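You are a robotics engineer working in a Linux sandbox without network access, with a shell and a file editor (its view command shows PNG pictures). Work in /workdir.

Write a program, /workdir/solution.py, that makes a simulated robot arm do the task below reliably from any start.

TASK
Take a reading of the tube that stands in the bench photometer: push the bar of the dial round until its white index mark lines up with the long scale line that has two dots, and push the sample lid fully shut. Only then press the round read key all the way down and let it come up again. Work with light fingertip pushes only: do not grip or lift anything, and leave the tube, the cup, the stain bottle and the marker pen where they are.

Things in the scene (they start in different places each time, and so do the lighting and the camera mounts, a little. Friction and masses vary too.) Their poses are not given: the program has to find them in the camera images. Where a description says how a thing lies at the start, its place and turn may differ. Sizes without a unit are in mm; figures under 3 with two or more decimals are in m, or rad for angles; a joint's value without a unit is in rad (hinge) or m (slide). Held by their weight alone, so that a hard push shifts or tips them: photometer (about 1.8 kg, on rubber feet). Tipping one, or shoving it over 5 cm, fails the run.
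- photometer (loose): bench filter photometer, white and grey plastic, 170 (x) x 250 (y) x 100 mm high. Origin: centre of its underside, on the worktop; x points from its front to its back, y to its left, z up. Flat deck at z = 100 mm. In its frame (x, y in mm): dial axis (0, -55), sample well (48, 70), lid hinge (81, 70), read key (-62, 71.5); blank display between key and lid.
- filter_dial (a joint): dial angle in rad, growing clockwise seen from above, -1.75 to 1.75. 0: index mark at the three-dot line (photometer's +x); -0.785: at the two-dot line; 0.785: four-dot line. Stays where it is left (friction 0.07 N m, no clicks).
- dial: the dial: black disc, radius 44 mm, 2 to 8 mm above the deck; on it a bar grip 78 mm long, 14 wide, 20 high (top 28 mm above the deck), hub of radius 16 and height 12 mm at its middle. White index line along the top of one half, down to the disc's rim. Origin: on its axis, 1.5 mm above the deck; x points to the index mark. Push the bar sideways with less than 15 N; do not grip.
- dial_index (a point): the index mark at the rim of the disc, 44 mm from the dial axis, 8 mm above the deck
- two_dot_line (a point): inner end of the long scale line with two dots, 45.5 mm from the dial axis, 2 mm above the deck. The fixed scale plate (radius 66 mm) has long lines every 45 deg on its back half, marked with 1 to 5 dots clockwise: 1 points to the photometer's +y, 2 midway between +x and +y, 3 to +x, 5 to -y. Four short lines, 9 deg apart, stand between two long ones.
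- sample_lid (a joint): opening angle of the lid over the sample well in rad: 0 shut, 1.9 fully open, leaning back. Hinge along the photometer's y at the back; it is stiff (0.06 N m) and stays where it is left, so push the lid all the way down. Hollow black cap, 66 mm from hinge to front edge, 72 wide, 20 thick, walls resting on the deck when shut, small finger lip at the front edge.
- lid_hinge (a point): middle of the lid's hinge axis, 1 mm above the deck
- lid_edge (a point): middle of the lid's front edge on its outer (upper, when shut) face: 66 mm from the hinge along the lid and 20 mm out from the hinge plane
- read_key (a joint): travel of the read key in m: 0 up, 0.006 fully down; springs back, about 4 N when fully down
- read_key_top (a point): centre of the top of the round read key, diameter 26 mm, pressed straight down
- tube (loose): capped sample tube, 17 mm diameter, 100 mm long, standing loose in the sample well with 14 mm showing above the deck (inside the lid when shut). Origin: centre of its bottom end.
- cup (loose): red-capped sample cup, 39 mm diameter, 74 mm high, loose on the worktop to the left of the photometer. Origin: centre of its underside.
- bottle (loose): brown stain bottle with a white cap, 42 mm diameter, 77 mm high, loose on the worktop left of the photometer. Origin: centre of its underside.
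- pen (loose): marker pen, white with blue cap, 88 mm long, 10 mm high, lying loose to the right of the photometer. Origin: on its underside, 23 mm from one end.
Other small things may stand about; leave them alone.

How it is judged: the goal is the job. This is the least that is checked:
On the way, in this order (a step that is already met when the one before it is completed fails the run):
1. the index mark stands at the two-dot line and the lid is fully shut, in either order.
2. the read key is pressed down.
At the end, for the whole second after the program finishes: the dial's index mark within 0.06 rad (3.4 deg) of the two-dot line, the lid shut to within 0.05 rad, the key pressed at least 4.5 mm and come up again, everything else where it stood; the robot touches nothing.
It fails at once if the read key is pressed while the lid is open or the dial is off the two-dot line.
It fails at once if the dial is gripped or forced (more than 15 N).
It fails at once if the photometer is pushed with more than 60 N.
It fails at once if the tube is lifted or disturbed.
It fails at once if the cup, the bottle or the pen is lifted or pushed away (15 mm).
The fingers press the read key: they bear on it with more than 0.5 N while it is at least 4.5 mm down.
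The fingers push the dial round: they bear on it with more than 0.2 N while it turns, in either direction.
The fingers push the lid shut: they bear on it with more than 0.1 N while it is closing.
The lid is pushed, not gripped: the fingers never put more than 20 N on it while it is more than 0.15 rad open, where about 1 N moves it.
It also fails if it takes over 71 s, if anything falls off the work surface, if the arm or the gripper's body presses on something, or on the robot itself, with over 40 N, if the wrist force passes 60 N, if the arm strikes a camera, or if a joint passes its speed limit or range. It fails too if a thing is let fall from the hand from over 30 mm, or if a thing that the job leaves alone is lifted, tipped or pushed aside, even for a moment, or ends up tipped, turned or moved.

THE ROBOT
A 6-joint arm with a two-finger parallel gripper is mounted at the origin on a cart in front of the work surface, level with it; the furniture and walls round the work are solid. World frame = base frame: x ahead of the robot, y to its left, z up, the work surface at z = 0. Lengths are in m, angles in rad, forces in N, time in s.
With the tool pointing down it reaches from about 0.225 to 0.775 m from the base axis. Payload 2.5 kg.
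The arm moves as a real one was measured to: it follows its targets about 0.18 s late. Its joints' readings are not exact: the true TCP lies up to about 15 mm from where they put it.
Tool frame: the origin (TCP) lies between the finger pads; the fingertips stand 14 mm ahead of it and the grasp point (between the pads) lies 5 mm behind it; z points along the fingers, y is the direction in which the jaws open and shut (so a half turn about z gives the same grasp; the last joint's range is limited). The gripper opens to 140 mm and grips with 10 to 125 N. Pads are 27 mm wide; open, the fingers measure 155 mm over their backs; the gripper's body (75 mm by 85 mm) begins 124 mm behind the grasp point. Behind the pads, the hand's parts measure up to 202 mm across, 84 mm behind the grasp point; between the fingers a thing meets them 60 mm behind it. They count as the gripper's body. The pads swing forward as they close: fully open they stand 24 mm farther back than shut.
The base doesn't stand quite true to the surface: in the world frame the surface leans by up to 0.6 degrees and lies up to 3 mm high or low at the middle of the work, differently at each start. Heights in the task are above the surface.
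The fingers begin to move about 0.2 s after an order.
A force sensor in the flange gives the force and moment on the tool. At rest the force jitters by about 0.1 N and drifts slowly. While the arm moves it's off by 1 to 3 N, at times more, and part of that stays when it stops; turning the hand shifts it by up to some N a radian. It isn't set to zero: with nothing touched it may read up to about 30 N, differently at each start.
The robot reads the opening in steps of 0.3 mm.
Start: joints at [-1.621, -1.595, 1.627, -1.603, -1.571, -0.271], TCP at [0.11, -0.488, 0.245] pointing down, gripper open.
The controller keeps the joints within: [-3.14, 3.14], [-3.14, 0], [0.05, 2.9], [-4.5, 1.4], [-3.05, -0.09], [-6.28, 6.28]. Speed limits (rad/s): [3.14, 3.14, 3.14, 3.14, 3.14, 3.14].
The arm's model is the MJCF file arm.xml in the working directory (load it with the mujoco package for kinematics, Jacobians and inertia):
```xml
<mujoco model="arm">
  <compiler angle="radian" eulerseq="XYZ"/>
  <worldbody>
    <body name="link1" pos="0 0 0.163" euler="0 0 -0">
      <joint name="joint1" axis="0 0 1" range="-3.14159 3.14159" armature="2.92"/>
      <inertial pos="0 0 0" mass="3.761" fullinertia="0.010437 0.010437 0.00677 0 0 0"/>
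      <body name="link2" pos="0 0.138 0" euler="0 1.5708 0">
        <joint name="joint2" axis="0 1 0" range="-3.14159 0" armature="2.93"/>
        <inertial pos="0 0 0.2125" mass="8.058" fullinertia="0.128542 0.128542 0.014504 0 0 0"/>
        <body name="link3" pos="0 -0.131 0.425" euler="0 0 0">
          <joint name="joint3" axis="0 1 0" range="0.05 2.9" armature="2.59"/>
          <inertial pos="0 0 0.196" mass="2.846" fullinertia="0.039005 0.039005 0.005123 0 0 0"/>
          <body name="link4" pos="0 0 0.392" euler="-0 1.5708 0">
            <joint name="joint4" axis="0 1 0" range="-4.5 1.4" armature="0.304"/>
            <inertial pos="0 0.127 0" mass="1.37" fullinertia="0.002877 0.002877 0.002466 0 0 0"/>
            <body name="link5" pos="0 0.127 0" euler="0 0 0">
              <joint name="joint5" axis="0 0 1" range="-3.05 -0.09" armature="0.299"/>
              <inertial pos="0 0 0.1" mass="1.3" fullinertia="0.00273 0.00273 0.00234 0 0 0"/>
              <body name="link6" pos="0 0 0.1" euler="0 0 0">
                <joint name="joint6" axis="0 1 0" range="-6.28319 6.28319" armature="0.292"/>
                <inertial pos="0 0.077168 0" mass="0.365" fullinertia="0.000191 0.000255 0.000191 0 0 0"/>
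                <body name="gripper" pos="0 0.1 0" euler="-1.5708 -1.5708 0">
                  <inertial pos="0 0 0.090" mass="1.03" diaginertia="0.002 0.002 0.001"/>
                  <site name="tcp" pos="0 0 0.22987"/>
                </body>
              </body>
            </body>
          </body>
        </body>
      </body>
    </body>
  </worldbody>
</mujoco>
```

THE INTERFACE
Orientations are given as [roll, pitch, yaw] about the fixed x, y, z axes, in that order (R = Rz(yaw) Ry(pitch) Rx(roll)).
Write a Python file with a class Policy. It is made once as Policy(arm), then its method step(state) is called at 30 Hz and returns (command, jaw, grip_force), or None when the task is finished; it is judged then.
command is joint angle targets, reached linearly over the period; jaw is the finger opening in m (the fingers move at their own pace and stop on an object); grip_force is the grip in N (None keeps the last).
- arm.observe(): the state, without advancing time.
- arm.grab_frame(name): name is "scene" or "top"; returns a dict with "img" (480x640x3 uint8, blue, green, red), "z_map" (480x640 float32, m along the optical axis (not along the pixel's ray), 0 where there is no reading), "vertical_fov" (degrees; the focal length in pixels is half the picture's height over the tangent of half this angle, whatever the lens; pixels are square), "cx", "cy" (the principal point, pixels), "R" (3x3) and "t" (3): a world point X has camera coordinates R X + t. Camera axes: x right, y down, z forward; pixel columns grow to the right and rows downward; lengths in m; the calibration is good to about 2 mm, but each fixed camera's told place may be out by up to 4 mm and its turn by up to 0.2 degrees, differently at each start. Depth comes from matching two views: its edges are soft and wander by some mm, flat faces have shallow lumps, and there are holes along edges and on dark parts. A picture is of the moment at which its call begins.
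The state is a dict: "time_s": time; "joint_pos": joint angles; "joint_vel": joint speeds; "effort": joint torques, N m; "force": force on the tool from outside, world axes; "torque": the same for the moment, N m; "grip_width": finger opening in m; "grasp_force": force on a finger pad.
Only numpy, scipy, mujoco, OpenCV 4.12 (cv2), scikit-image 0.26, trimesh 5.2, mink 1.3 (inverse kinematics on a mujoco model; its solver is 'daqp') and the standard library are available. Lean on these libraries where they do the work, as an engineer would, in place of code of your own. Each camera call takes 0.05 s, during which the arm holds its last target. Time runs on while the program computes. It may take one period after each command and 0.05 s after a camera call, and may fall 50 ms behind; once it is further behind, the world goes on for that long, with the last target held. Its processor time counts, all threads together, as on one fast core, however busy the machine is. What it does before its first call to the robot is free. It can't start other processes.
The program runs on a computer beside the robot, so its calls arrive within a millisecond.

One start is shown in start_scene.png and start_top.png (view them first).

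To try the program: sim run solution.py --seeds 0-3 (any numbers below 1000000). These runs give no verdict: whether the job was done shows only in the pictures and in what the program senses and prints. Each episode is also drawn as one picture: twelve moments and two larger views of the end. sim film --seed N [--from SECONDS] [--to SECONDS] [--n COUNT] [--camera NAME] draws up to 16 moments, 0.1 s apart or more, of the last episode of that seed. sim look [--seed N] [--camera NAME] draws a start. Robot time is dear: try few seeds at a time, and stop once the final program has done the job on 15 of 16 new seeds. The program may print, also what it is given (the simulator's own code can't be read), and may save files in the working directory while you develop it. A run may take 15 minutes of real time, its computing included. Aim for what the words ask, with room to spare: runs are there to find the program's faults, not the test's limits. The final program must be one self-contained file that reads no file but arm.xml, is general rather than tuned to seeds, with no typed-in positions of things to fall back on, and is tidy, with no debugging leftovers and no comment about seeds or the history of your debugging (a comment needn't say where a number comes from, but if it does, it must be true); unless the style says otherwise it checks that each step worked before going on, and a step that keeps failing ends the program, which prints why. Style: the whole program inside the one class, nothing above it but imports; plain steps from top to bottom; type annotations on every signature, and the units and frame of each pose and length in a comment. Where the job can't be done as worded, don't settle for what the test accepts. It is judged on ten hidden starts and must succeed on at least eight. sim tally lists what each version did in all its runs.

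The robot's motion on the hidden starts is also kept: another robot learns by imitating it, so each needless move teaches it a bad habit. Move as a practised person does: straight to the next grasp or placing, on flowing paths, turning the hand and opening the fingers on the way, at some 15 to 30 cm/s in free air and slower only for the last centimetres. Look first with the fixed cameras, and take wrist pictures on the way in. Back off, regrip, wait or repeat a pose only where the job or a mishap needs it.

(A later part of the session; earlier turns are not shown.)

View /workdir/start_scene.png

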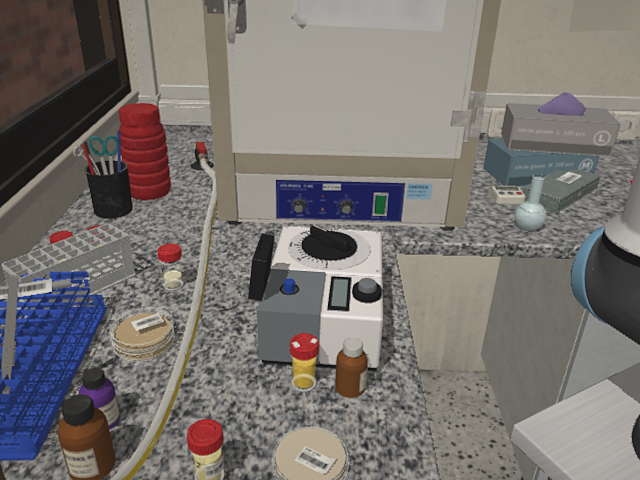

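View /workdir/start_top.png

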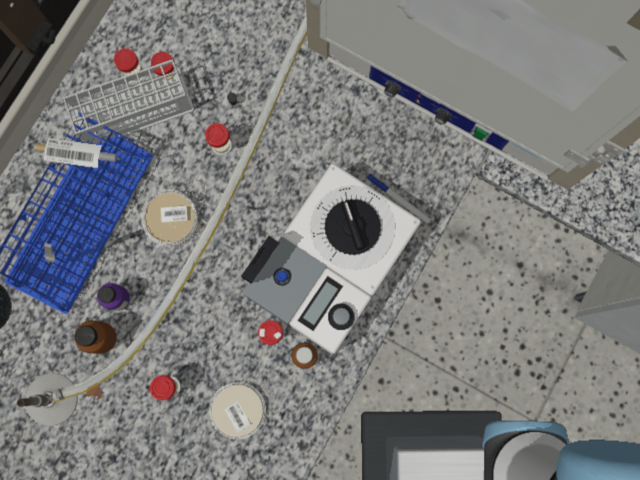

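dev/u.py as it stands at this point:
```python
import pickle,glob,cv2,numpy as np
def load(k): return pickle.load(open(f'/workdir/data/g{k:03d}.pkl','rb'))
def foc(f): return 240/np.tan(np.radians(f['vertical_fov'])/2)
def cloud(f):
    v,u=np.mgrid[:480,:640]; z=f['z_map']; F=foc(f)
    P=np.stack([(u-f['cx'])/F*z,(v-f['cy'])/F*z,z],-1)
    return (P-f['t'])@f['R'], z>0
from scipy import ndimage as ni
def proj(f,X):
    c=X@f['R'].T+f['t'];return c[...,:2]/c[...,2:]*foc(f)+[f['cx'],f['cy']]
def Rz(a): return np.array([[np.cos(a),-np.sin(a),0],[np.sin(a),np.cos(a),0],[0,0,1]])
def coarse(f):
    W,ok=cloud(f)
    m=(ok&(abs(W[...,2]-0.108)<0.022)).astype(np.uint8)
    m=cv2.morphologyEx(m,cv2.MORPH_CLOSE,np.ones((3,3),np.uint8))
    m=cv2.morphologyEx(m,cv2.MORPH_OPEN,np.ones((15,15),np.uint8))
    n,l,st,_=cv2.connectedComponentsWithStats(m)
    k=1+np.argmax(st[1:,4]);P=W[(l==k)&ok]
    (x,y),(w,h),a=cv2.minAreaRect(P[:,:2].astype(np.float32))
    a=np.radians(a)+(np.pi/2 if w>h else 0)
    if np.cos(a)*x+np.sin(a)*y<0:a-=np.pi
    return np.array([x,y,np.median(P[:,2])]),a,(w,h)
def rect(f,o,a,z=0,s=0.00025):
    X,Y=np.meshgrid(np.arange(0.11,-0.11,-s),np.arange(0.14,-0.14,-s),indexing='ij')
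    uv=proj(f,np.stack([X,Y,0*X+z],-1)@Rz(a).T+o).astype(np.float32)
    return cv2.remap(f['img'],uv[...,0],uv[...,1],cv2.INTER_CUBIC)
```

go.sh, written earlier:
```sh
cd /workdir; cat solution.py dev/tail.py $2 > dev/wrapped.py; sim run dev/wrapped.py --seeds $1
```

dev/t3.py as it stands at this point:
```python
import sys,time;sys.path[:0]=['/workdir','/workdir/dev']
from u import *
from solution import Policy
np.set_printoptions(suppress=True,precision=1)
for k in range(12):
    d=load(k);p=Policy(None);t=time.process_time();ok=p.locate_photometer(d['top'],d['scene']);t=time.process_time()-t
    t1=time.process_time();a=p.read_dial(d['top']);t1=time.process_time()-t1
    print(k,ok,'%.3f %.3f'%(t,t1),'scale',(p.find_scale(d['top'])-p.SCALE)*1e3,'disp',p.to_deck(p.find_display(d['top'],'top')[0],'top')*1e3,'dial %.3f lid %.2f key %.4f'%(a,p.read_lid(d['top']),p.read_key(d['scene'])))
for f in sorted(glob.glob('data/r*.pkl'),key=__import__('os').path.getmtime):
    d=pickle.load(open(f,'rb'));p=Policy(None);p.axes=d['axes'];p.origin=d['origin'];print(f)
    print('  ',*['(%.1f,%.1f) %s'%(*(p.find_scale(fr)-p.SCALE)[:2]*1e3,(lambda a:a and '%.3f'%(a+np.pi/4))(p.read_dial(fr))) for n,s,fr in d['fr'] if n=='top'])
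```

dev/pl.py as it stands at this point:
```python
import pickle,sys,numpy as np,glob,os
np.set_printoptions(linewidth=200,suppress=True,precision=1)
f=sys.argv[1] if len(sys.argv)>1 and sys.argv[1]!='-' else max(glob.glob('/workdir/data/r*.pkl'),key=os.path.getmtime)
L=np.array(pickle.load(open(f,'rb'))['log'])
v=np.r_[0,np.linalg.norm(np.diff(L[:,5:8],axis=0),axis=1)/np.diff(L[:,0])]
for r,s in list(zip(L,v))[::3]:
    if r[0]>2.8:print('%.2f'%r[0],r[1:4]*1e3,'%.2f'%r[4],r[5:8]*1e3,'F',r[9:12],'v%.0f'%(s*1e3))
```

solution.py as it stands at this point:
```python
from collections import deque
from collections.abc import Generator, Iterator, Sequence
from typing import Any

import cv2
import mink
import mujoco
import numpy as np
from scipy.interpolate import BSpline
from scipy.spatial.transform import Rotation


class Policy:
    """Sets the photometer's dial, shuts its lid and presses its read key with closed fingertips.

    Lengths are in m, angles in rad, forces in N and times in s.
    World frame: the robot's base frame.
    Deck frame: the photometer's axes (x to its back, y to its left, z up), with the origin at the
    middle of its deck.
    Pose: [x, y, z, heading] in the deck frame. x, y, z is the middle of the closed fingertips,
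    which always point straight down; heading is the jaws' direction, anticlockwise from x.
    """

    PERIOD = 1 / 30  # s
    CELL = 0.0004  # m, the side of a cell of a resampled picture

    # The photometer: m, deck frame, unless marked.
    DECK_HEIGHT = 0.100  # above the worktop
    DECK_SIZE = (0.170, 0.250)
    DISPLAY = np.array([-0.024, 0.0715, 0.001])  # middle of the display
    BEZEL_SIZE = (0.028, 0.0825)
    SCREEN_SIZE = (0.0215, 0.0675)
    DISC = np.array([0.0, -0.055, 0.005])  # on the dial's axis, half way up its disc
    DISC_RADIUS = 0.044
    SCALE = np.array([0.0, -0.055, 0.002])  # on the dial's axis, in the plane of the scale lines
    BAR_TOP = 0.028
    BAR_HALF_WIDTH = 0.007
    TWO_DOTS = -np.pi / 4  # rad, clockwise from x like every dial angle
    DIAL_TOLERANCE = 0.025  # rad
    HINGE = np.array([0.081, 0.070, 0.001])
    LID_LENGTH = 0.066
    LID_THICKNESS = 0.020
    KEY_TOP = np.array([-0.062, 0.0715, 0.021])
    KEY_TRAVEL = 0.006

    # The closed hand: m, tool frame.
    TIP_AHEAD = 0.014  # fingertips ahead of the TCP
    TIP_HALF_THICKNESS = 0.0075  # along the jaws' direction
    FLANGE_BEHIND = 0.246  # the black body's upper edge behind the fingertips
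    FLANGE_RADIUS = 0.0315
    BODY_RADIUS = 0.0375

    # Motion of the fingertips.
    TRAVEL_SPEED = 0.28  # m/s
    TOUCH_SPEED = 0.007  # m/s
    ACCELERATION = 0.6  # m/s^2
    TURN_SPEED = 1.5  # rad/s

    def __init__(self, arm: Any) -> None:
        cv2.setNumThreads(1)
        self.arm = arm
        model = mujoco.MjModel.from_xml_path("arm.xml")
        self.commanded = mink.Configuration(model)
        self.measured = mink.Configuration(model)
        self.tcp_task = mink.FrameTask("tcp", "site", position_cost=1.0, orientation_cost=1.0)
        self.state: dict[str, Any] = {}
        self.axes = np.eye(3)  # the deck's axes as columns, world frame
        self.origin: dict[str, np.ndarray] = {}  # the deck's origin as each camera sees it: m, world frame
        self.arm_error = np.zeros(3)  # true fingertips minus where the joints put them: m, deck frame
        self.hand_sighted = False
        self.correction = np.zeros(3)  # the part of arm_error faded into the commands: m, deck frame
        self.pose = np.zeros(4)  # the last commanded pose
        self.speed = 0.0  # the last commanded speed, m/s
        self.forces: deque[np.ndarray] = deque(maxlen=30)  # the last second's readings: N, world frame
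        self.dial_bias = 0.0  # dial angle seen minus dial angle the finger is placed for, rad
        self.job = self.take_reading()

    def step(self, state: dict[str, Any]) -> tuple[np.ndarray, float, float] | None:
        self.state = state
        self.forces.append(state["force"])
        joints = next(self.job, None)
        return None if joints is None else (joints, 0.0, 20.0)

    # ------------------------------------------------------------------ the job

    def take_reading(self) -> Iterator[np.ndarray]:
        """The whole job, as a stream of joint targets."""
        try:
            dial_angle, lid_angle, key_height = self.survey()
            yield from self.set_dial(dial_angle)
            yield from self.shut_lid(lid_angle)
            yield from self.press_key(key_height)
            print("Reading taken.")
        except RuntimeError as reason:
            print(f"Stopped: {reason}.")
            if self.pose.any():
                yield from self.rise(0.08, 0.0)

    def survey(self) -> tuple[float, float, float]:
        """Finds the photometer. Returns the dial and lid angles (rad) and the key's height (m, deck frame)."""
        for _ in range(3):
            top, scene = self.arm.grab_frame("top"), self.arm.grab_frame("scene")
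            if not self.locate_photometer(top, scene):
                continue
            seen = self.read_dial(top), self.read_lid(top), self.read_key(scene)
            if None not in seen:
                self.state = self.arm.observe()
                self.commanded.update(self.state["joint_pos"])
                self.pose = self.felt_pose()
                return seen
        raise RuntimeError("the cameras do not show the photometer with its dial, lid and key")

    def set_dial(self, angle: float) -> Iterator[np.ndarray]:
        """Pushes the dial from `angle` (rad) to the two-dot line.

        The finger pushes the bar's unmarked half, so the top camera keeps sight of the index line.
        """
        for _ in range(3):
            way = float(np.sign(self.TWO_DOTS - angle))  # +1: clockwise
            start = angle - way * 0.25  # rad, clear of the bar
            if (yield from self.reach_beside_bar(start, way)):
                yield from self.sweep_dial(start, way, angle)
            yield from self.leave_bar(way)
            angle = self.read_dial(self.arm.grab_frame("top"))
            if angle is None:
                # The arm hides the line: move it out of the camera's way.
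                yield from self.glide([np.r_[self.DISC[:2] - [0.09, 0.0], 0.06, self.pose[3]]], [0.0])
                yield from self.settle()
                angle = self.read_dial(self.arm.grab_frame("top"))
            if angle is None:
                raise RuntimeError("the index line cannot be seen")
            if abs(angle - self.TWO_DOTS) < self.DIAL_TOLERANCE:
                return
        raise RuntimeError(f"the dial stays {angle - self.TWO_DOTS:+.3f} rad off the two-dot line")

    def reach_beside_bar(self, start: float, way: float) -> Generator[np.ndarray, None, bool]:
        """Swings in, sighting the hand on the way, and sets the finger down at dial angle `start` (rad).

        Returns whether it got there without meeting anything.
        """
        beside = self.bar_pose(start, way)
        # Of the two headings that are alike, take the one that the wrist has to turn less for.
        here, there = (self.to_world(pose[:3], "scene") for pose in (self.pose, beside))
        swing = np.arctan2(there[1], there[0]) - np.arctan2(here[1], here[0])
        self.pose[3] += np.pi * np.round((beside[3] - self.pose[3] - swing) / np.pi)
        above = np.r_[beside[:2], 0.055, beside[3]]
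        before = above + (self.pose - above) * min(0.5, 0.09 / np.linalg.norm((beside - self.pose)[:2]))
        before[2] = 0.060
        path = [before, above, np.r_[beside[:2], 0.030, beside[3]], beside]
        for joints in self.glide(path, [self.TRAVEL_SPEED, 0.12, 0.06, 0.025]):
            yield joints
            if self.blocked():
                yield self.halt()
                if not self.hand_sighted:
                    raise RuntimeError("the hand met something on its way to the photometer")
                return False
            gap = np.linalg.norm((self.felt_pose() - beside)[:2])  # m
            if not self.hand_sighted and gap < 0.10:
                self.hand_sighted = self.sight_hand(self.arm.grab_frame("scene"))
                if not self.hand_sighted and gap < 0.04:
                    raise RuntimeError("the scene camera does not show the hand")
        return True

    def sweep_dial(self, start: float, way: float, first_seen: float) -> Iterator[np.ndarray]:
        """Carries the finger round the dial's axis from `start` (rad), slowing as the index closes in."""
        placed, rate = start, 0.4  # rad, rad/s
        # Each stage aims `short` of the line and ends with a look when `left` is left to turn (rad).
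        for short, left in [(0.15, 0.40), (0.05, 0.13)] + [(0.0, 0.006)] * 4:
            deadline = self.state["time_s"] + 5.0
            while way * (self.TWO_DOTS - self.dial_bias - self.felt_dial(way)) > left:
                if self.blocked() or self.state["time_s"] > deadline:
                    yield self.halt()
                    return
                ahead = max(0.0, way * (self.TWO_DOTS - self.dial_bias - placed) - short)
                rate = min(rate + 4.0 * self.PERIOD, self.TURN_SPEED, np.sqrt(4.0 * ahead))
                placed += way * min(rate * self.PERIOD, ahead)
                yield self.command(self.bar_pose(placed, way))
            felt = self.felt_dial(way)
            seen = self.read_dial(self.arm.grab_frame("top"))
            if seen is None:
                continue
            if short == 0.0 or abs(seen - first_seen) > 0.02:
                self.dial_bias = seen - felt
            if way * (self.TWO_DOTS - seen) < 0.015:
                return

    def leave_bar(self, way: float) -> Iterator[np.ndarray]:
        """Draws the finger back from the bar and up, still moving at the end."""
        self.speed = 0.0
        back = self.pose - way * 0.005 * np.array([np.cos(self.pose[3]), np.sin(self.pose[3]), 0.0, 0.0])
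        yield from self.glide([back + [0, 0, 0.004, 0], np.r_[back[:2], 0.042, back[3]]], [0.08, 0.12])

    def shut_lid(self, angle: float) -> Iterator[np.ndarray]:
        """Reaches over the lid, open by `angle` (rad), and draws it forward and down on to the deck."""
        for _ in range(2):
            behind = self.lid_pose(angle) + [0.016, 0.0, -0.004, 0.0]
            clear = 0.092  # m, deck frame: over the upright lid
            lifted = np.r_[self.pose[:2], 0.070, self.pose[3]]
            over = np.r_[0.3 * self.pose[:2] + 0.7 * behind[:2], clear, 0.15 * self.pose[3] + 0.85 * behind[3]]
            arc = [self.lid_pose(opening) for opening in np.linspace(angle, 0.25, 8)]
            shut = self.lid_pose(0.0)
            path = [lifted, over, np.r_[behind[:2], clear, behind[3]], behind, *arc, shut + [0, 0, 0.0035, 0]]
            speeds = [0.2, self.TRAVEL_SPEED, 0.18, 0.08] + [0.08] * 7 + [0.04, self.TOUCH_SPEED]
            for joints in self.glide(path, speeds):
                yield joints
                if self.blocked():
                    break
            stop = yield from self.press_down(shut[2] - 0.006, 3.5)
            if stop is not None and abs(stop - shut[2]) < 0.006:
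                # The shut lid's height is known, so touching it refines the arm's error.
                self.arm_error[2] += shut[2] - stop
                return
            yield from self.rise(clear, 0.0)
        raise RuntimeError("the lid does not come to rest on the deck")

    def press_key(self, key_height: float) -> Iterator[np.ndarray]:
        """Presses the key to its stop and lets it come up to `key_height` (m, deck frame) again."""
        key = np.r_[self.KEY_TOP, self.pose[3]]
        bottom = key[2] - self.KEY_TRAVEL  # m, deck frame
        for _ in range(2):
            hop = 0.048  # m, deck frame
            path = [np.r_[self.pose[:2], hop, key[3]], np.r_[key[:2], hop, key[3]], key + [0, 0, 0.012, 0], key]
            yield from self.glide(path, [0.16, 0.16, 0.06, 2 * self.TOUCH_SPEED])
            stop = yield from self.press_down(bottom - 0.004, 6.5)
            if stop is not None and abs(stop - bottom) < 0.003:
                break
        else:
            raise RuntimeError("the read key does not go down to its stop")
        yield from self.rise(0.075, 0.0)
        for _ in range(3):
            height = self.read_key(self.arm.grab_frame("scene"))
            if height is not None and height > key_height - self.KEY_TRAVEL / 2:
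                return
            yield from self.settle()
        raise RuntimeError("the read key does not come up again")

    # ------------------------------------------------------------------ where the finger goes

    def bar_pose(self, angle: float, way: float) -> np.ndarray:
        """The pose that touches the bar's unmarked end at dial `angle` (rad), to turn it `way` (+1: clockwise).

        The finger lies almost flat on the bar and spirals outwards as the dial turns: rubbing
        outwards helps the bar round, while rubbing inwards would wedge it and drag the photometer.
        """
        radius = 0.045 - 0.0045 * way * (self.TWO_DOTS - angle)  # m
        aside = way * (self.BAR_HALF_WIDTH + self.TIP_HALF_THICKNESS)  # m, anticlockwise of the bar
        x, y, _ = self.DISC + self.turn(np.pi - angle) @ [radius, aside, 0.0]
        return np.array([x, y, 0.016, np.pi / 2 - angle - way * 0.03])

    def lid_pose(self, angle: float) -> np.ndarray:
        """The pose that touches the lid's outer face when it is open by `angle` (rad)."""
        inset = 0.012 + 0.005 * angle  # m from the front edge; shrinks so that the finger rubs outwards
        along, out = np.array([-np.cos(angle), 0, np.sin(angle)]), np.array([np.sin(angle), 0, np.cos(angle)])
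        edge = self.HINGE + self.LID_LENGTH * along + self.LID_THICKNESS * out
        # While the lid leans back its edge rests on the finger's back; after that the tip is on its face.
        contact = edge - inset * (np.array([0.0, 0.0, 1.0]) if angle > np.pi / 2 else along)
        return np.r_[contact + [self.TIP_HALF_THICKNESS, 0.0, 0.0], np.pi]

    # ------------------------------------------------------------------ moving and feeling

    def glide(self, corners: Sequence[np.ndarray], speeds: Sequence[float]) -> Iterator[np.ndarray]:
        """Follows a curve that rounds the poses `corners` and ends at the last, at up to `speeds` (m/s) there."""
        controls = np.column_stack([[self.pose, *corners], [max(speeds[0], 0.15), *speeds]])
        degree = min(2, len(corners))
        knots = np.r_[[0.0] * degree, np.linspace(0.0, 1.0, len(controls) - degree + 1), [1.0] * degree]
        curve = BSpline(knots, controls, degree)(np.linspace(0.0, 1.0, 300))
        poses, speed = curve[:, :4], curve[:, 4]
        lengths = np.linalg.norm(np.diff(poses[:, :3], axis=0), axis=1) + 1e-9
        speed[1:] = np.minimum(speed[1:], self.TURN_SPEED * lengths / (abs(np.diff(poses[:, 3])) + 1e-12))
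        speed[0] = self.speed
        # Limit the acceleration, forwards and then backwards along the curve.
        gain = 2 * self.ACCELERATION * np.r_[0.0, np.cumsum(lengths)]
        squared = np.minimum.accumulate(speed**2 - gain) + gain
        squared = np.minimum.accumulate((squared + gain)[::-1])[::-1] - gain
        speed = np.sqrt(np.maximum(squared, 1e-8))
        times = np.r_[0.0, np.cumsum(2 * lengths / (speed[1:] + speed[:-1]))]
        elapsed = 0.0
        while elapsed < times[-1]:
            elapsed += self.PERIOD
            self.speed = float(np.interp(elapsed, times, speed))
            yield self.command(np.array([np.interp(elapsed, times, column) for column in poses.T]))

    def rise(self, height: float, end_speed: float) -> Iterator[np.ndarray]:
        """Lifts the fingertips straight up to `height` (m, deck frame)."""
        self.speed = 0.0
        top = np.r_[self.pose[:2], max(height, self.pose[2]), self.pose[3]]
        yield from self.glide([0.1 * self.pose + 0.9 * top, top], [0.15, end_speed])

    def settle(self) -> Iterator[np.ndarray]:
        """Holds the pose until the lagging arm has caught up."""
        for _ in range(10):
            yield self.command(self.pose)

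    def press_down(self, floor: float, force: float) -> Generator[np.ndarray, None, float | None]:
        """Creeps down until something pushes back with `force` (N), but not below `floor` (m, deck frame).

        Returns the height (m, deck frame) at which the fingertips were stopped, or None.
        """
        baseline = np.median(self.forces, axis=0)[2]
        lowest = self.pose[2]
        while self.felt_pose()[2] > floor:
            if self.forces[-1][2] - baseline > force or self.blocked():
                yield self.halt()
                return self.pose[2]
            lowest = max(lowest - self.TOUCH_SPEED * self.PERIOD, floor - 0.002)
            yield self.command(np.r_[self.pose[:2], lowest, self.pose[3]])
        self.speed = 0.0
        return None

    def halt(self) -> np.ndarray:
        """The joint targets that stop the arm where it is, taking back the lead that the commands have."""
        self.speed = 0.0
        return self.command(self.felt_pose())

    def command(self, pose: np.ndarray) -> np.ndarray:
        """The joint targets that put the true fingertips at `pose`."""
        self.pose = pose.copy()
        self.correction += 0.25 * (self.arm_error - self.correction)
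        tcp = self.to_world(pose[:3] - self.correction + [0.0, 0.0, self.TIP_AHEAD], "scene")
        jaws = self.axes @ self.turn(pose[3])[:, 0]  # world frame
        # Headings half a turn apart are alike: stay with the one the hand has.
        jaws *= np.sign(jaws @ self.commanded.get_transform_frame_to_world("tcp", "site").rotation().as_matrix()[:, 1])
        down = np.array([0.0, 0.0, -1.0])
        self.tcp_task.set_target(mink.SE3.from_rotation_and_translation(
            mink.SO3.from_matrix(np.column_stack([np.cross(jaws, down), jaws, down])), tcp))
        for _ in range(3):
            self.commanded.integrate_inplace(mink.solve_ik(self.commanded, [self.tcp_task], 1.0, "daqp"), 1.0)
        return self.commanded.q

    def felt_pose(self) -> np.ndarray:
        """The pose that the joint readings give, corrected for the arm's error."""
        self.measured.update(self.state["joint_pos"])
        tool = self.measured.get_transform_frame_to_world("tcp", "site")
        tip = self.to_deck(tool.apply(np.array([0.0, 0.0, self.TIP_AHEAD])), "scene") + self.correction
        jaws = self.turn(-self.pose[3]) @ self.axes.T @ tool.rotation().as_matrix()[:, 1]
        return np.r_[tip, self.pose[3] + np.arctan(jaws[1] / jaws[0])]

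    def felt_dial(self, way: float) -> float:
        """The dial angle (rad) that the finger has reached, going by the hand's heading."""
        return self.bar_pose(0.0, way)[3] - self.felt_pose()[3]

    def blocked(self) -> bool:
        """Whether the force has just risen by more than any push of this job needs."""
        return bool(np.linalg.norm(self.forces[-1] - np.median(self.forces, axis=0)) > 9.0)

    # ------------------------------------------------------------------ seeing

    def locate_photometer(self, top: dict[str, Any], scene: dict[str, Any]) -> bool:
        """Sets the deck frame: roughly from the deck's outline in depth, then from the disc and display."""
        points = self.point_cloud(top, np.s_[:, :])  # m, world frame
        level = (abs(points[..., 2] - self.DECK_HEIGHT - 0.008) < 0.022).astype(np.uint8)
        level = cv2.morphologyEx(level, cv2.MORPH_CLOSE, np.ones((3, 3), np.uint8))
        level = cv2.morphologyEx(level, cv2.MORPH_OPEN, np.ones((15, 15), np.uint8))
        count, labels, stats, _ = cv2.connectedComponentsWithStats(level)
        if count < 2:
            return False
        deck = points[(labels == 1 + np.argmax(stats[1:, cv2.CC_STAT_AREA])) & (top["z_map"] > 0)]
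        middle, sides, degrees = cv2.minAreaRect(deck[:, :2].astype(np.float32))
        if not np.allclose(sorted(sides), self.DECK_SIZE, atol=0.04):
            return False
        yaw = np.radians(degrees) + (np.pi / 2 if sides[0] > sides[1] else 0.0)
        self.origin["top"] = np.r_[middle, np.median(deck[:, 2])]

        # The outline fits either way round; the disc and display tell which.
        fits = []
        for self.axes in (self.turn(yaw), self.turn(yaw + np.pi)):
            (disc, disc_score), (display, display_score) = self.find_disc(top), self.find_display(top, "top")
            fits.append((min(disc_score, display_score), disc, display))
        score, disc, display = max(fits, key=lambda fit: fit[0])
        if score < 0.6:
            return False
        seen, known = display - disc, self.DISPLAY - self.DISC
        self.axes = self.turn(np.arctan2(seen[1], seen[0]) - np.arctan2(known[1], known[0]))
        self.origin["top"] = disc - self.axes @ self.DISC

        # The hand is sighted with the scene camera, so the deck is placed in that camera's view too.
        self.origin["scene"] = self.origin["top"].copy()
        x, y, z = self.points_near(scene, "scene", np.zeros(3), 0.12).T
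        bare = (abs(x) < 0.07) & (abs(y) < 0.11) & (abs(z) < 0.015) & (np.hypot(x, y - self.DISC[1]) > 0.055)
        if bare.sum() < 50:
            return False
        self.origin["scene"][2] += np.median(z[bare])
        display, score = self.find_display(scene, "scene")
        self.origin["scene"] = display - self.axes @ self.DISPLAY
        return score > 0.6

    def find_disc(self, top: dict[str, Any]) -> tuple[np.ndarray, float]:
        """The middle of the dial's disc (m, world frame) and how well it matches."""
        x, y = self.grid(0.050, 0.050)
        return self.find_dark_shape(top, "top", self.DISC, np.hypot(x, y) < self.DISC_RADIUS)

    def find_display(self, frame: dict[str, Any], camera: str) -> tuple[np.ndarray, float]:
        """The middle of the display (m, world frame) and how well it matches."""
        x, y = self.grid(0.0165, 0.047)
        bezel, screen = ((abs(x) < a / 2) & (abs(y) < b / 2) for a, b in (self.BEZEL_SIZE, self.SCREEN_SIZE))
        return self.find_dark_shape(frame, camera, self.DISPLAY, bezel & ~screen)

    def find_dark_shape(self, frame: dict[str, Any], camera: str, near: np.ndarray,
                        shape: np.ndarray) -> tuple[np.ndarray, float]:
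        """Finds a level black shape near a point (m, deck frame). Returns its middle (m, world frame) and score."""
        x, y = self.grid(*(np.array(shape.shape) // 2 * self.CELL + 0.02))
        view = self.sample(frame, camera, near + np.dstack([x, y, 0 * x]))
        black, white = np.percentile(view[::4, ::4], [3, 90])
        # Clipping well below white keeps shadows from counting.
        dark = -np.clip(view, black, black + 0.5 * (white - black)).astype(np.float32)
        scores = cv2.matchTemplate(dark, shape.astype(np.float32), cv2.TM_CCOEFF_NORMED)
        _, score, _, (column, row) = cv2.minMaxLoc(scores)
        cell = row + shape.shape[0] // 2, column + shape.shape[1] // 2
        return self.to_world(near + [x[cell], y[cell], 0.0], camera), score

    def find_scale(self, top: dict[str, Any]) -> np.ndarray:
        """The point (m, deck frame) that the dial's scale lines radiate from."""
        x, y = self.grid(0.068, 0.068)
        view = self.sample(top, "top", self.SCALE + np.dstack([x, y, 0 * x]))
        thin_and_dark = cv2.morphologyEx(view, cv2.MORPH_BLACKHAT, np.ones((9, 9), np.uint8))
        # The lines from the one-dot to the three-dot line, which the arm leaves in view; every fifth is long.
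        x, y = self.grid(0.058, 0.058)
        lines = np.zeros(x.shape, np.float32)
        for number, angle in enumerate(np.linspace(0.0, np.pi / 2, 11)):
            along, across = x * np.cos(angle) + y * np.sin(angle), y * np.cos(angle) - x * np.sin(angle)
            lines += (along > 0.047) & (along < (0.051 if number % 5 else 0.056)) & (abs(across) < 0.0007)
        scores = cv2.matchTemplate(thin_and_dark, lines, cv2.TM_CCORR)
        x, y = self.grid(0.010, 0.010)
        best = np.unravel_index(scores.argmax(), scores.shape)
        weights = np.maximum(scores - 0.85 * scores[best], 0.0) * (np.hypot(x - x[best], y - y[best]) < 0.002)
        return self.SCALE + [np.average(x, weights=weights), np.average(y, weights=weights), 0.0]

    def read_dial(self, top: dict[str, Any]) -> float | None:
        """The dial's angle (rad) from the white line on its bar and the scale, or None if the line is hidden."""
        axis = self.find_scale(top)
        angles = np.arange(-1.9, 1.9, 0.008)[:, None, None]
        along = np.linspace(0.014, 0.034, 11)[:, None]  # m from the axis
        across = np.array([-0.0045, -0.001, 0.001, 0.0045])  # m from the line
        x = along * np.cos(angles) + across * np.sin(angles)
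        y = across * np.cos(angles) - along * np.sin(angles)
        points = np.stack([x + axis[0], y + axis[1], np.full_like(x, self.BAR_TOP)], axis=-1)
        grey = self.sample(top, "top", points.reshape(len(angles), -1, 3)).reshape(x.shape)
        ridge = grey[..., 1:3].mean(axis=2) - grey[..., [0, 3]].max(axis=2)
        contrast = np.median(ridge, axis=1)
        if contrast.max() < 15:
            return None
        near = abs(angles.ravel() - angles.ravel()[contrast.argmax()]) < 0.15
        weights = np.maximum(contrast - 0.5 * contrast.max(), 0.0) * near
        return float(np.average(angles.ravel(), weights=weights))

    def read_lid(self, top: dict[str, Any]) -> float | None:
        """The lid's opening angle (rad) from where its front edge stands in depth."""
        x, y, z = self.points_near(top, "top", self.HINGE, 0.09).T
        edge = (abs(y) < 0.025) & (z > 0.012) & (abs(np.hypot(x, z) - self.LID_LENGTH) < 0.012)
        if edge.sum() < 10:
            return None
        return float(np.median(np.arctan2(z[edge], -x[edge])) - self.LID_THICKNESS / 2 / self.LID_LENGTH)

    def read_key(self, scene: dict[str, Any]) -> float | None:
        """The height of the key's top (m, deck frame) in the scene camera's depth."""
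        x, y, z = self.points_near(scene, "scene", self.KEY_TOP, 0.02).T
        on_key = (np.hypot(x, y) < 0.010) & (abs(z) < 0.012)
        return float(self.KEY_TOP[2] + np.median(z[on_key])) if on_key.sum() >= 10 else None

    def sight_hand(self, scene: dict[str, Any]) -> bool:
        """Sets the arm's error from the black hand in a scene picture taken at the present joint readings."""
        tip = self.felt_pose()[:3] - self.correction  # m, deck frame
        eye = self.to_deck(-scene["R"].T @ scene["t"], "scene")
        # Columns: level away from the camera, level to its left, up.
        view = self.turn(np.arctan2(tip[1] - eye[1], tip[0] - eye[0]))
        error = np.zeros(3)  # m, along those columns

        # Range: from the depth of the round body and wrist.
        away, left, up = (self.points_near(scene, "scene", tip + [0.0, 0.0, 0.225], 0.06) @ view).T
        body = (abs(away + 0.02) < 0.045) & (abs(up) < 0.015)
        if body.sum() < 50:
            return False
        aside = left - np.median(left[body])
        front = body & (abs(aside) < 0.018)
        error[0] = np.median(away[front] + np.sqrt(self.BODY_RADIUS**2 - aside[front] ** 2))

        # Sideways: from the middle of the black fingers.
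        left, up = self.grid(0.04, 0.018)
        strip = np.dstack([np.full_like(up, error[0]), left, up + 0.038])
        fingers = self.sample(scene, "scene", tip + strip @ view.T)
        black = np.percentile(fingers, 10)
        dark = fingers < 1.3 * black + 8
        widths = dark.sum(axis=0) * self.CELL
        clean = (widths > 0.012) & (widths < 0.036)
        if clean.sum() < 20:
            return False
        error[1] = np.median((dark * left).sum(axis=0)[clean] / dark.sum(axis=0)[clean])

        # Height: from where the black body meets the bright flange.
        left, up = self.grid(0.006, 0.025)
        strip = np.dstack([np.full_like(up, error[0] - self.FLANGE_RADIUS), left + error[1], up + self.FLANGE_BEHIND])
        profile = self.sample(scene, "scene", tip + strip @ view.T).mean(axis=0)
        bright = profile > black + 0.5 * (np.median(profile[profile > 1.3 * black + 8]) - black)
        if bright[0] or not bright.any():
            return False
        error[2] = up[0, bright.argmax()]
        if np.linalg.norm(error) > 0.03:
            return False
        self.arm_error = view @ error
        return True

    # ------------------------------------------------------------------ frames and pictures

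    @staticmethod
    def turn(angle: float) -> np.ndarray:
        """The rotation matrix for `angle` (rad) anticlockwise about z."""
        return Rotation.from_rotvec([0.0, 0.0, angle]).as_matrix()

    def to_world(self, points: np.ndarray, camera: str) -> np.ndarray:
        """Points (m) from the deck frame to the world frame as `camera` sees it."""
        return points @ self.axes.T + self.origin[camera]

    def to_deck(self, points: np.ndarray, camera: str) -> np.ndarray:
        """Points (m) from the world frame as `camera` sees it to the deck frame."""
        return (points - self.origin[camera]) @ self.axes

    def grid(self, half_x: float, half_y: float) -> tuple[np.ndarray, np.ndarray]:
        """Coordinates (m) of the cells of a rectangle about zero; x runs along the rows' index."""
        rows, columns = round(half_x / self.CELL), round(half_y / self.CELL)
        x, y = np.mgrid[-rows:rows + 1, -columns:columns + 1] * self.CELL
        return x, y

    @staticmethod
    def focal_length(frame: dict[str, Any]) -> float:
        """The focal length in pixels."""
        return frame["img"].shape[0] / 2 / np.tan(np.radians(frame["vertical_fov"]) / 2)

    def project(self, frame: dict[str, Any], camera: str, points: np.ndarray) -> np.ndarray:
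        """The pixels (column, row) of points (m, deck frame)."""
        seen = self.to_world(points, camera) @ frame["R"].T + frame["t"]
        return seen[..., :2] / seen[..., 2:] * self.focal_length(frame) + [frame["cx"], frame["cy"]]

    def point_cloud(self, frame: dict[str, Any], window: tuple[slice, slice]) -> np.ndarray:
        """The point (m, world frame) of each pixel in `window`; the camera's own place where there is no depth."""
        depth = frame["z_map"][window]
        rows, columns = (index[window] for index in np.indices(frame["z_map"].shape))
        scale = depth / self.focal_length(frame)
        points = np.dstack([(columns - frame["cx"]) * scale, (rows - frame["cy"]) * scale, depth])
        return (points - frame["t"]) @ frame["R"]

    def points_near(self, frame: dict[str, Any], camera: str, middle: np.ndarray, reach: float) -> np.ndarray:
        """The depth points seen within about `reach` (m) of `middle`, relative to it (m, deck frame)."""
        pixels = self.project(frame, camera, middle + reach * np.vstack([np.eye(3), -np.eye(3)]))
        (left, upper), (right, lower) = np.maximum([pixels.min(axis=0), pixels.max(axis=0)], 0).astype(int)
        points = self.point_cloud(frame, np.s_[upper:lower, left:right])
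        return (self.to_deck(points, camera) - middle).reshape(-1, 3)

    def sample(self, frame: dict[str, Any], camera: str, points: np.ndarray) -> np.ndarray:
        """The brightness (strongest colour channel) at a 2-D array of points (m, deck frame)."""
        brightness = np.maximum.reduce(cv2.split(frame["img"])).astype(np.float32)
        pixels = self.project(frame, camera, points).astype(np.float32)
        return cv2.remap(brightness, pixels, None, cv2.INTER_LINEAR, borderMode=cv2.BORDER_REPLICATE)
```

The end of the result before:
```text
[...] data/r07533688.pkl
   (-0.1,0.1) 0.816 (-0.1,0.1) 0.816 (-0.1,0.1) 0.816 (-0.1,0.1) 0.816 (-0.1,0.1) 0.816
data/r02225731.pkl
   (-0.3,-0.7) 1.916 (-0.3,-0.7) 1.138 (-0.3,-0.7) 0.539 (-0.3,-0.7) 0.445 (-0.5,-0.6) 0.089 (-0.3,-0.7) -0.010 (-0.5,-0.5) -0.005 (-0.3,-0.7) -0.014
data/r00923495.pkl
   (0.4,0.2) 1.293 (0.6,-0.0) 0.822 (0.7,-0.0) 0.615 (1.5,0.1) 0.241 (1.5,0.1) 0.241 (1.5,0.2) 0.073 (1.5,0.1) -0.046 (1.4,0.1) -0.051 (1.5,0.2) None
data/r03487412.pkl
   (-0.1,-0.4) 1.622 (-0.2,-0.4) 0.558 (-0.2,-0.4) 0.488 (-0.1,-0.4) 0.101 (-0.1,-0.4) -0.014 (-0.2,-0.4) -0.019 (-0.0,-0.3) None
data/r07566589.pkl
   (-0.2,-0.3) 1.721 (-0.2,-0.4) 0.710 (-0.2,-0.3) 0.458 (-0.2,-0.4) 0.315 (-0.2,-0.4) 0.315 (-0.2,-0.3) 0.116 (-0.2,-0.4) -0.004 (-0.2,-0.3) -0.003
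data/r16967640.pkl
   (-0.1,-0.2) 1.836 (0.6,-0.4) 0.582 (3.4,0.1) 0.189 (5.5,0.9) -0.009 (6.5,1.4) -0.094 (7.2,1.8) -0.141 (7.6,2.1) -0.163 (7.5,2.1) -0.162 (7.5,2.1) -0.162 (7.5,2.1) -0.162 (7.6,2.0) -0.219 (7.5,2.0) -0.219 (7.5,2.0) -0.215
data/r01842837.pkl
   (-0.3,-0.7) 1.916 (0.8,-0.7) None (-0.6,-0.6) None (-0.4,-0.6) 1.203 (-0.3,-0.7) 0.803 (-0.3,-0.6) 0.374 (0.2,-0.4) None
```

```bash
cd /workdir; python - <<'E'
s=open('solution.py').read()
old=s[s.index("        # The lines from the one-dot"):s.index("        scores = cv2.matchTemplate(thin_and_dark")]
s=s.replace(old,"").replace("thin_and_dark, lines,","thin_and_dark, self.scale_lines,")
s=s.replace('''    def find_scale(''','''    def draw_scale_lines(self) -> np.ndarray:
        """A picture of the lines from the one-dot to the three-dot line, which the arm leaves in view."""
        x, y = self.grid(0.058, 0.058)
        lines = np.zeros(x.shape, np.float32)
        for number, angle in enumerate(np.linspace(0.0, np.pi / 2, 11)):
            along, across = x * np.cos(angle) + y * np.sin(angle), y * np.cos(angle) - x * np.sin(angle)
            outer_end = 0.051 if number % 5 else 0.056  # m from the axis
            lines += (along > 0.047) & (along < outer_end) & (abs(across) < 0.0007)
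        return lines

    def find_scale(''')
s=s.replace("        self.state: dict[str, Any] = {}\n","        self.scale_lines = self.draw_scale_lines()\n        self.state: dict[str, Any] = {}\n")
s=s.replace("[-0.024, 0.0715, 0.001]","[-0.024, 0.0715, 0.001]")
open('solution.py','w').write(s)
E
cat > dev/ex3.py <<'E'

P2=Policy
class Policy(P2):
    def sweep_dial(s,*a):
        s.say('sweep',len(s.log))
        for i,j in enumerate(super().sweep_dial(*a)):
            yield j
            if i%6==5 and .5<s.felt_dial(-1)+.785<1.5: s.arm.grab_frame('top')
        s.say('swept',len(s.log))
E
cat > dev/an.py <<'E'
import sys,os;sys.path[:0]=['/workdir','/workdir/dev']
from u import *
from solution import Policy
np.set_printoptions(linewidth=200,suppress=True,precision=1)
for f in sorted(glob.glob('data/r*.pkl'),key=os.path.getmtime)[-int(sys.argv[1]):]:
    d=pickle.load(open(f,'rb'));p=Policy(None);p.axes=d['axes'];p.origin=d['origin'];L=np.array(d['log']);print(f)
    out=[];c0=None
    for n,s,fr in d['fr']:
        if n!='top':continue
        a=p.read_dial(fr);c=p.find_scale(fr)[:2]*1e3
        if c0 is None:c0=c;continue
        p.state=s;p.pose=L[np.argmin(abs(L[:,0]-s['time_s'])),1:5]
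        if a is not None: out.append('%.2f:%.3f(%.1f)'%(a,a-p.felt_dial(-1),np.linalg.norm(c-c0)))
    print('  ',*out)
    sc=[fr for n,s,fr in d['fr'] if n=='scene'];print('   display moved',(p.find_display(sc[-1],'scene')[0]-p.find_display(sc[0],'scene')[0])*1e3)
    m=(L[:,7]<.02)&(L[:,6]<0);i=np.flatnonzero(m);F=L[i[0]:i[-1]:4,9:12];F=F-np.linspace(L[i[0]-5:i[0],9:12].mean(0),L[i[-1]+3:i[-1]+8,9:12].mean(0),len(F))
    print('   |F|',np.linalg.norm(F,axis=1))
E
bash dev/go.sh 1-2 dev/ex3.py; bash dev/go.sh 4-6 dev/ex3.py; python dev/an.py 5
```

```text
seed 1: ran (16.42 s, 0.21 s of it while the program computed)
  peaks (forces smoothed over 0.04 s; joint_speed as a share of its limit): {'wrist_N': 13.92, 'joint_speed': 0.51}
  printed:
    Reading taken.
    02164464 0.00 dial err 1.9154 felt None bias 0.0 | 0.00 lid 1.5601 | 0.00 key 0.021 | 3.58 hand True [  0.0924   2.3083 -10.8   ] at [-0.0877 -0.0027  0.0621  0.089 ] | 4.56 sweep 126 | 6.21 dial err 0.4821 felt 0.3789 bias 0.0 | 6.72 dial err 0.0978 felt 0.0161 bias 0.1033 | 7.11 dial err -0.0108 felt -0.0757 bias 0.0817 | 7.11 swept 195 | 7.53 dial err -0.006 felt -0.0816 bias 0.0648 | 10.71 creep | 11.71 stop 0.0191 | 13.04 creep | 14.07 stop 0.0156 | 14.97 key 0.0206
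seed 2: ran (16.0 s, 0.08 s of it while the program computed)
  peaks (forces smoothed over 0.04 s; joint_speed as a share of its limit): {'wrist_N': 13.35, 'joint_speed': 0.46}
  printed:
    Reading taken.
    00556651 0.00 dial err 1.2916 felt None bias 0.0 | 0.00 lid 1.6333 | 0.00 key 0.0177 | 3.32 hand True [  0.5987   6.5068 -10.8   ] at [-0.1135 -0.017   0.0622  0.6535] | 4.30 sweep 122 | 5.52 dial err 0.6027 felt 0.394 bias 0.0 | 6.13 dial err 0.076 felt -0.0845 bias 0.2088 | 6.45 dial err -0.0077 felt -0.1559 bias 0.1605 | 6.45 swept 179 | 6.87 dial err -0.0107 felt -0.1605 bias 0.1483 | 10.15 creep | 11.08 stop 0.0196 | 12.42 creep | 13.62 stop 0.0144 | 14.55 key 0.019
seed 1 drawn, picture: /workdir/pics/film_24_1.png
seed 2 drawn, picture: /workdir/pics/film_24_2.png
2 run
seed 4: ran (16.3 s, 0.05 s of it while the program computed)
  peaks (forces smoothed over 0.04 s; joint_speed as a share of its limit): {'wrist_N': 13.93, 'joint_speed': 0.51}
  printed:
    Reading taken.
    16851912 0.00 dial err 1.8356 felt None bias 0.0 | 0.00 lid 1.8443 | 0.00 key 0.0198 | 3.35 hand True [-1.5128 -1.7408 -6.8   ] at [-0.0848 -0.0411  0.0616  0.1955] | 4.33 sweep 124 | 5.92 dial err 0.575 felt 0.3864 bias 0.0 | 6.53 dial err 0.0966 felt -0.0745 bias 0.1886 | 6.95 dial err -0.0093 felt -0.166 bias 0.1711 | 6.95 swept 195 | 7.37 dial err -0.0101 felt -0.171 bias 0.1566 | 10.95 creep | 11.58 stop 0.0216 | 12.92 creep | 13.95 stop 0.0155 | 14.85 key 0.0218
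seed 5: ran (16.06 s, 0.17 s of it while the program computed)
  peaks (forces smoothed over 0.04 s; joint_speed as a share of its limit): {'wrist_N': 12.55, 'joint_speed': 0.5}
  printed:
    Reading taken.
    03325399 0.00 dial err 1.6213 felt None bias 0.0 | 0.00 lid 1.5378 | 0.00 key 0.0183 | 3.27 hand True [ 2.4056  0.272  -7.6   ] at [-0.1021 -0.0218  0.0623  0.3682] | 4.28 sweep 124 | 5.73 dial err 0.4886 felt 0.3825 bias 0.0 | 6.25 dial err 0.1066 felt 0.0157 bias 0.106 | 6.67 dial err -0.0024 felt -0.0854 bias 0.0909 | 6.67 swept 188 | 7.08 dial err -0.006 felt -0.0908 bias 0.083 | 10.23 creep | 10.97 stop 0.0209 | 12.30 creep | 13.50 stop 0.0144 | 14.43 key 0.019
seed 6: ran (15.7 s)
  peaks (forces smoothed over 0.04 s; joint_speed as a share of its limit): {'wrist_N': 13.35, 'joint_speed': 0.5}
  printed:
    Reading taken.
    07546556 0.00 dial err 1.7208 felt None bias 0.0 | 0.00 lid 1.4628 | 0.00 key 0.0203 | 3.40 hand True [ 0.9894  0.1456 -5.6   ] at [-0.0893 -0.0428  0.0616  0.3083] | 4.38 sweep 127 | 5.92 dial err 0.4796 felt 0.3931 bias 0.0 | 6.43 dial err 0.1112 felt 0.0341 bias 0.0866 | 6.88 dial err -0.0024 felt -0.0725 bias 0.077 | 6.88 swept 193 | 7.30 dial err -0.0026 felt -0.077 bias 0.0701 | 10.38 creep | 10.95 stop 0.0221 | 12.28 creep | 13.35 stop 0.0153 | 14.25 key 0.0199
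seed 4 drawn, picture: /workdir/pics/film_27_4.png
seed 5 drawn, picture: /workdir/pics/film_27_5.png
seed 6 drawn, picture: /workdir/pics/film_27_6.png
3 run
data/r02164464.pkl
   0.38:0.129(0.1) 0.08:0.126(0.0) -0.30:0.103(0.1) -0.69:0.082(0.2) -0.80:0.065(0.1) -0.79:0.076(0.2) -0.80:0.740(0.0)
   display moved [-0.4  0.2  0. ]
   |F| [0.6 0.9 1.4 0.6 3.4 4.2 5.2 6.4 5.9 6.1 6.3 4.5 5.1 5.1 5.  3.6 3.2 3.4 0.3]
data/r00556651.pkl
   0.42:0.186(0.0) 0.14:0.209(0.0) -0.18:0.209(0.1) -0.71:0.161(0.1) -0.79:0.148(0.1) -0.80:0.150(0.0)
   display moved [0. 0. 0.]
   |F| [0.5 2.1 1.  1.9 3.9 4.6 5.3 7.4 7.  8.2 7.9 7.  6.2 5.1 5.4 2.1]
data/r03325399.pkl
   0.40:0.142(0.1) 0.07:0.110(0.2) -0.30:0.106(0.1) -0.68:0.091(0.2) -0.79:0.083(0.1) -0.79:0.085(0.2)
   display moved [-0.3  0.2  0. ]
   |F| [0.6 1.5 0.5 1.2 4.4 3.5 1.3 3.4 2.  1.5 2.  2.2 2.  1.6 1.9 1.5 1.4 1. ]
data/r16851912.pkl
   0.06:0.184(0.0) -0.21:0.189(0.0) -0.69:0.171(0.1) -0.79:0.157(0.0) -0.80:0.161(0.0) -0.79:0.746(0.0)
   display moved [0. 0. 0.]
   |F| [0.9 0.6 1.1 3.  2.9 4.6 3.9 3.1 4.1 3.3 4.2 3.6 4.8 6.  5.  4.4 4.6 4.5 4.5]
data/r07546556.pkl
   -0.15:0.075(0.1) -0.31:0.087(0.0) -0.67:0.077(0.0) -0.79:0.070(0.0) -0.79:0.074(0.0) -0.79:0.753(0.1)
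   display moved [0. 0. 0.]
   |F| [0.6 0.7 0.9 3.2 2.7 2.5 2.  1.2 2.8 2.8 2.6 2.7 2.6 2.6 2.  2.  2.2 0.7]
```

```bash
cd /workdir; cat > dev/t4.py <<'E'
import sys,os;sys.path[:0]=['/workdir','/workdir/dev']
from u import *
from solution import Policy
from scipy.optimize import least_squares
np.set_printoptions(linewidth=200,suppress=True,precision=1)
def go(p,s,f):
    p.state=s;p.sight_hand(f);ps=p.felt_pose();tip=ps[:3]+p.arm_error
    eye=p.to_deck(-f['R'].T@f['t'],'scene');az=np.arctan2(*(tip-eye)[1::-1]);view=p.turn(az)
    a,l,u=((p.points_near(f,'scene',tip+[0,0,.14],.17)+[0,0,.14])@view).T
    out=[]
    for z in(.195,.215,.26,.28):
        m=(abs(u-z)<.01)&(abs(a+.02)<.04)&(abs(l)<.015);out.append(np.median(a[m]+np.sqrt(.0375**2-l[m]**2)) if m.any() else np.nan)
    h=ps[3]-az;res=[]
    for lo,hi,th in((.008,.03,.0075),(.036,.055,.011)):
        m=(u>lo)&(u<hi)&(abs(a+.01)<.025)&(abs(l)<.007)
        c,sn=np.cos(h),np.sin(h);ll=l[m]
        fr=np.maximum((-th*np.sign(c)-ll*sn)/c,(-.0135*np.sign(-sn)-ll*c)/-sn)
        res.append(np.percentile(a[m]-fr,[25,50])*1e3)
    # body lateral
    x,y=p.grid(.06,.008);v=p.sample(f,'scene',tip+np.dstack([0*x,x,y+.225])@view.T);dk=v<np.percentile(v,20)*1.3+8
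    print('  body',np.array(out)*1e3,'pads',*res,'body left %.1f width %.1f'%(x[dk].mean()*1e3,dk.sum(0).mean()*.4),'h %.2f'%h)
for f in sorted(glob.glob('data/r*.pkl'),key=os.path.getmtime)[-5:]+['data/r06668205.pkl']:
    d=pickle.load(open(f,'rb'));p=Policy(None);p.axes=d['axes'];p.origin=d['origin'];print(f,[e.split()[-1] for e in d['ev'] if 'dial' in e])
    sc=[(s,fr) for n,s,fr in d['fr'] if n=='scene']
    f0=sc[0][1];x,y,z=p.points_near(f0,'scene',np.zeros(3),.3).T
    sd=(abs(x)<.07)&(abs(y-.125)<.012)&(z<-.01)&(z>-.04)
    m=(abs(z+.1)<.012)&(x>-.07)&(x<.3)&(y>-.15)&(y<.45)
    A=np.c_[x[m],y[m],np.ones(m.sum())][::5];r=least_squares(lambda c:A@c-z[m][::5],[0,0,-.1],loss='cauchy',f_scale=.001).x
    print('  side %.1f plane %.1f'%(np.median(y[sd])*1e3-125,r[2]*1e3+100+r[1]*70),r[:2]*1e3,'s-t',(d['origin']['scene']-d['origin']['top'])@d['axes']*1e3)
    for s,fr in (sc[1],sc[-1]): go(p,s,fr);print('     err',p.arm_error*1e3)
E
python dev/t4.py 2>&1 | grep -v Warn
```

```text
data/r02164464.pkl ['0.0', '0.0', '0.1033', '0.0817', '0.0648']
  side 1.6 plane 0.2 [4.1 4.7] s-t [-1.6 -4.4 -2.7]
  body [10.5 -1.3 -0.7  0.1] pads [-4.5 -2.9] [-3.7 -2.4] body left 1.7 width 72.3 h 1.87
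     err [  0.1   2.3 -10.8]
  body [15.9 -1.6  1.5  1.4] pads [-5.3 -3.3] [-5.1 -4. ] body left 1.7 width 72.6 h 1.77
     err [-0.3  1.4 -9.6]
data/r00556651.pkl ['0.0', '0.0', '0.2088', '0.1605', '0.1483']
  side -1.3 plane -2.0 [17.6  6.4] s-t [-0.4  9.6 -5.5]
  body [ 9.7 -1.6 -1.8 -0.9] pads [-6.5 -4.8] [-2.8 -0.3] body left 1.8 width 72.1 h 2.29
     err [  0.6   6.5 -10.8]
  body [17.4 -2.7 -0.3  0.6] pads [-3.4  0.5] [-4.7 -4. ] body left 1.1 width 72.9 h 1.57
     err [  0.8   5.7 -10.4]
data/r03325399.pkl ['0.0', '0.0', '0.106', '0.0909', '0.083']
  side 1.3 plane -0.6 [10.4  6. ] s-t [ 4.  -2.4  1.9]
  body [14.5 -0.8  0.8  0.8] pads [-4.4 -2.2] [-1.8 -0.2] body left 2.2 width 72.9 h 1.96
     err [ 2.4  0.3 -7.6]
  body [18.3 -1.5  1.1  0.7] pads [-2.4 -0.4] [-3.  -1.6] body left 2.5 width 73.1 h 1.54
     err [ 2.  -0.4 -6.4]
data/r16851912.pkl ['0.0', '0.0', '0.1886', '0.1711', '0.1566']
  side 1.2 plane -1.9 [-2.1  8.7] s-t [ 2.  -4.   3.6]
  body [12.4 -1.7 -0.1 -0.5] pads [-4.6 -2.7] [-4.2 -2.8] body left 2.9 width 73.3 h 1.72
     err [-1.5 -1.7 -6.8]
  body [15.  -0.   1.   2.5] pads [-2.1 -0.5] [-2.5 -1.7] body left 2.4 width 73.2 h 1.48
     err [-1.4  0.1 -5.2]
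data/r07546556.pkl ['0.0', '0.0', '0.0866', '0.077', '0.0701']
  side 1.4 plane 0.9 [-6.6  1.1] s-t [ 4.  -1.2 -4. ]
  body [ 7.8 -1.   0.9  0.3] pads [-1.5 -0. ] [-2.5 -1.4] body left 2.1 width 73.3 h 1.72
     err [ 1.   0.1 -5.6]
  body [10.2 -0.3  0.6  0.7] pads [-3.  -1.6] [-2.  -0.9] body left 1.5 width 73.2 h 1.35
     err [ 1.6 -0.5 -4.4]
data/r06668205.pkl ['0.0', '0.0', '0.0842', '0.0583', '0.0541']
  side 0.5 plane -0.7 [ 7.7 -7.3] s-t [ 4.4 -1.2  1.3]
  body [ 0.4 -0.8  0.5  0.1] pads [-3.4 -2.1] [-5.9 -4.5] body left 1.7 width 73.0 h 2.87
     err [ 0.7 -1.8 -6.8]
  body [17.7  0.2  1.5  2.2] pads [-1.7  1.1] [-2.4 -1.4] body left 2.4 width 73.2 h 1.67
     err [ 0.1 -1.  -5.2]
```

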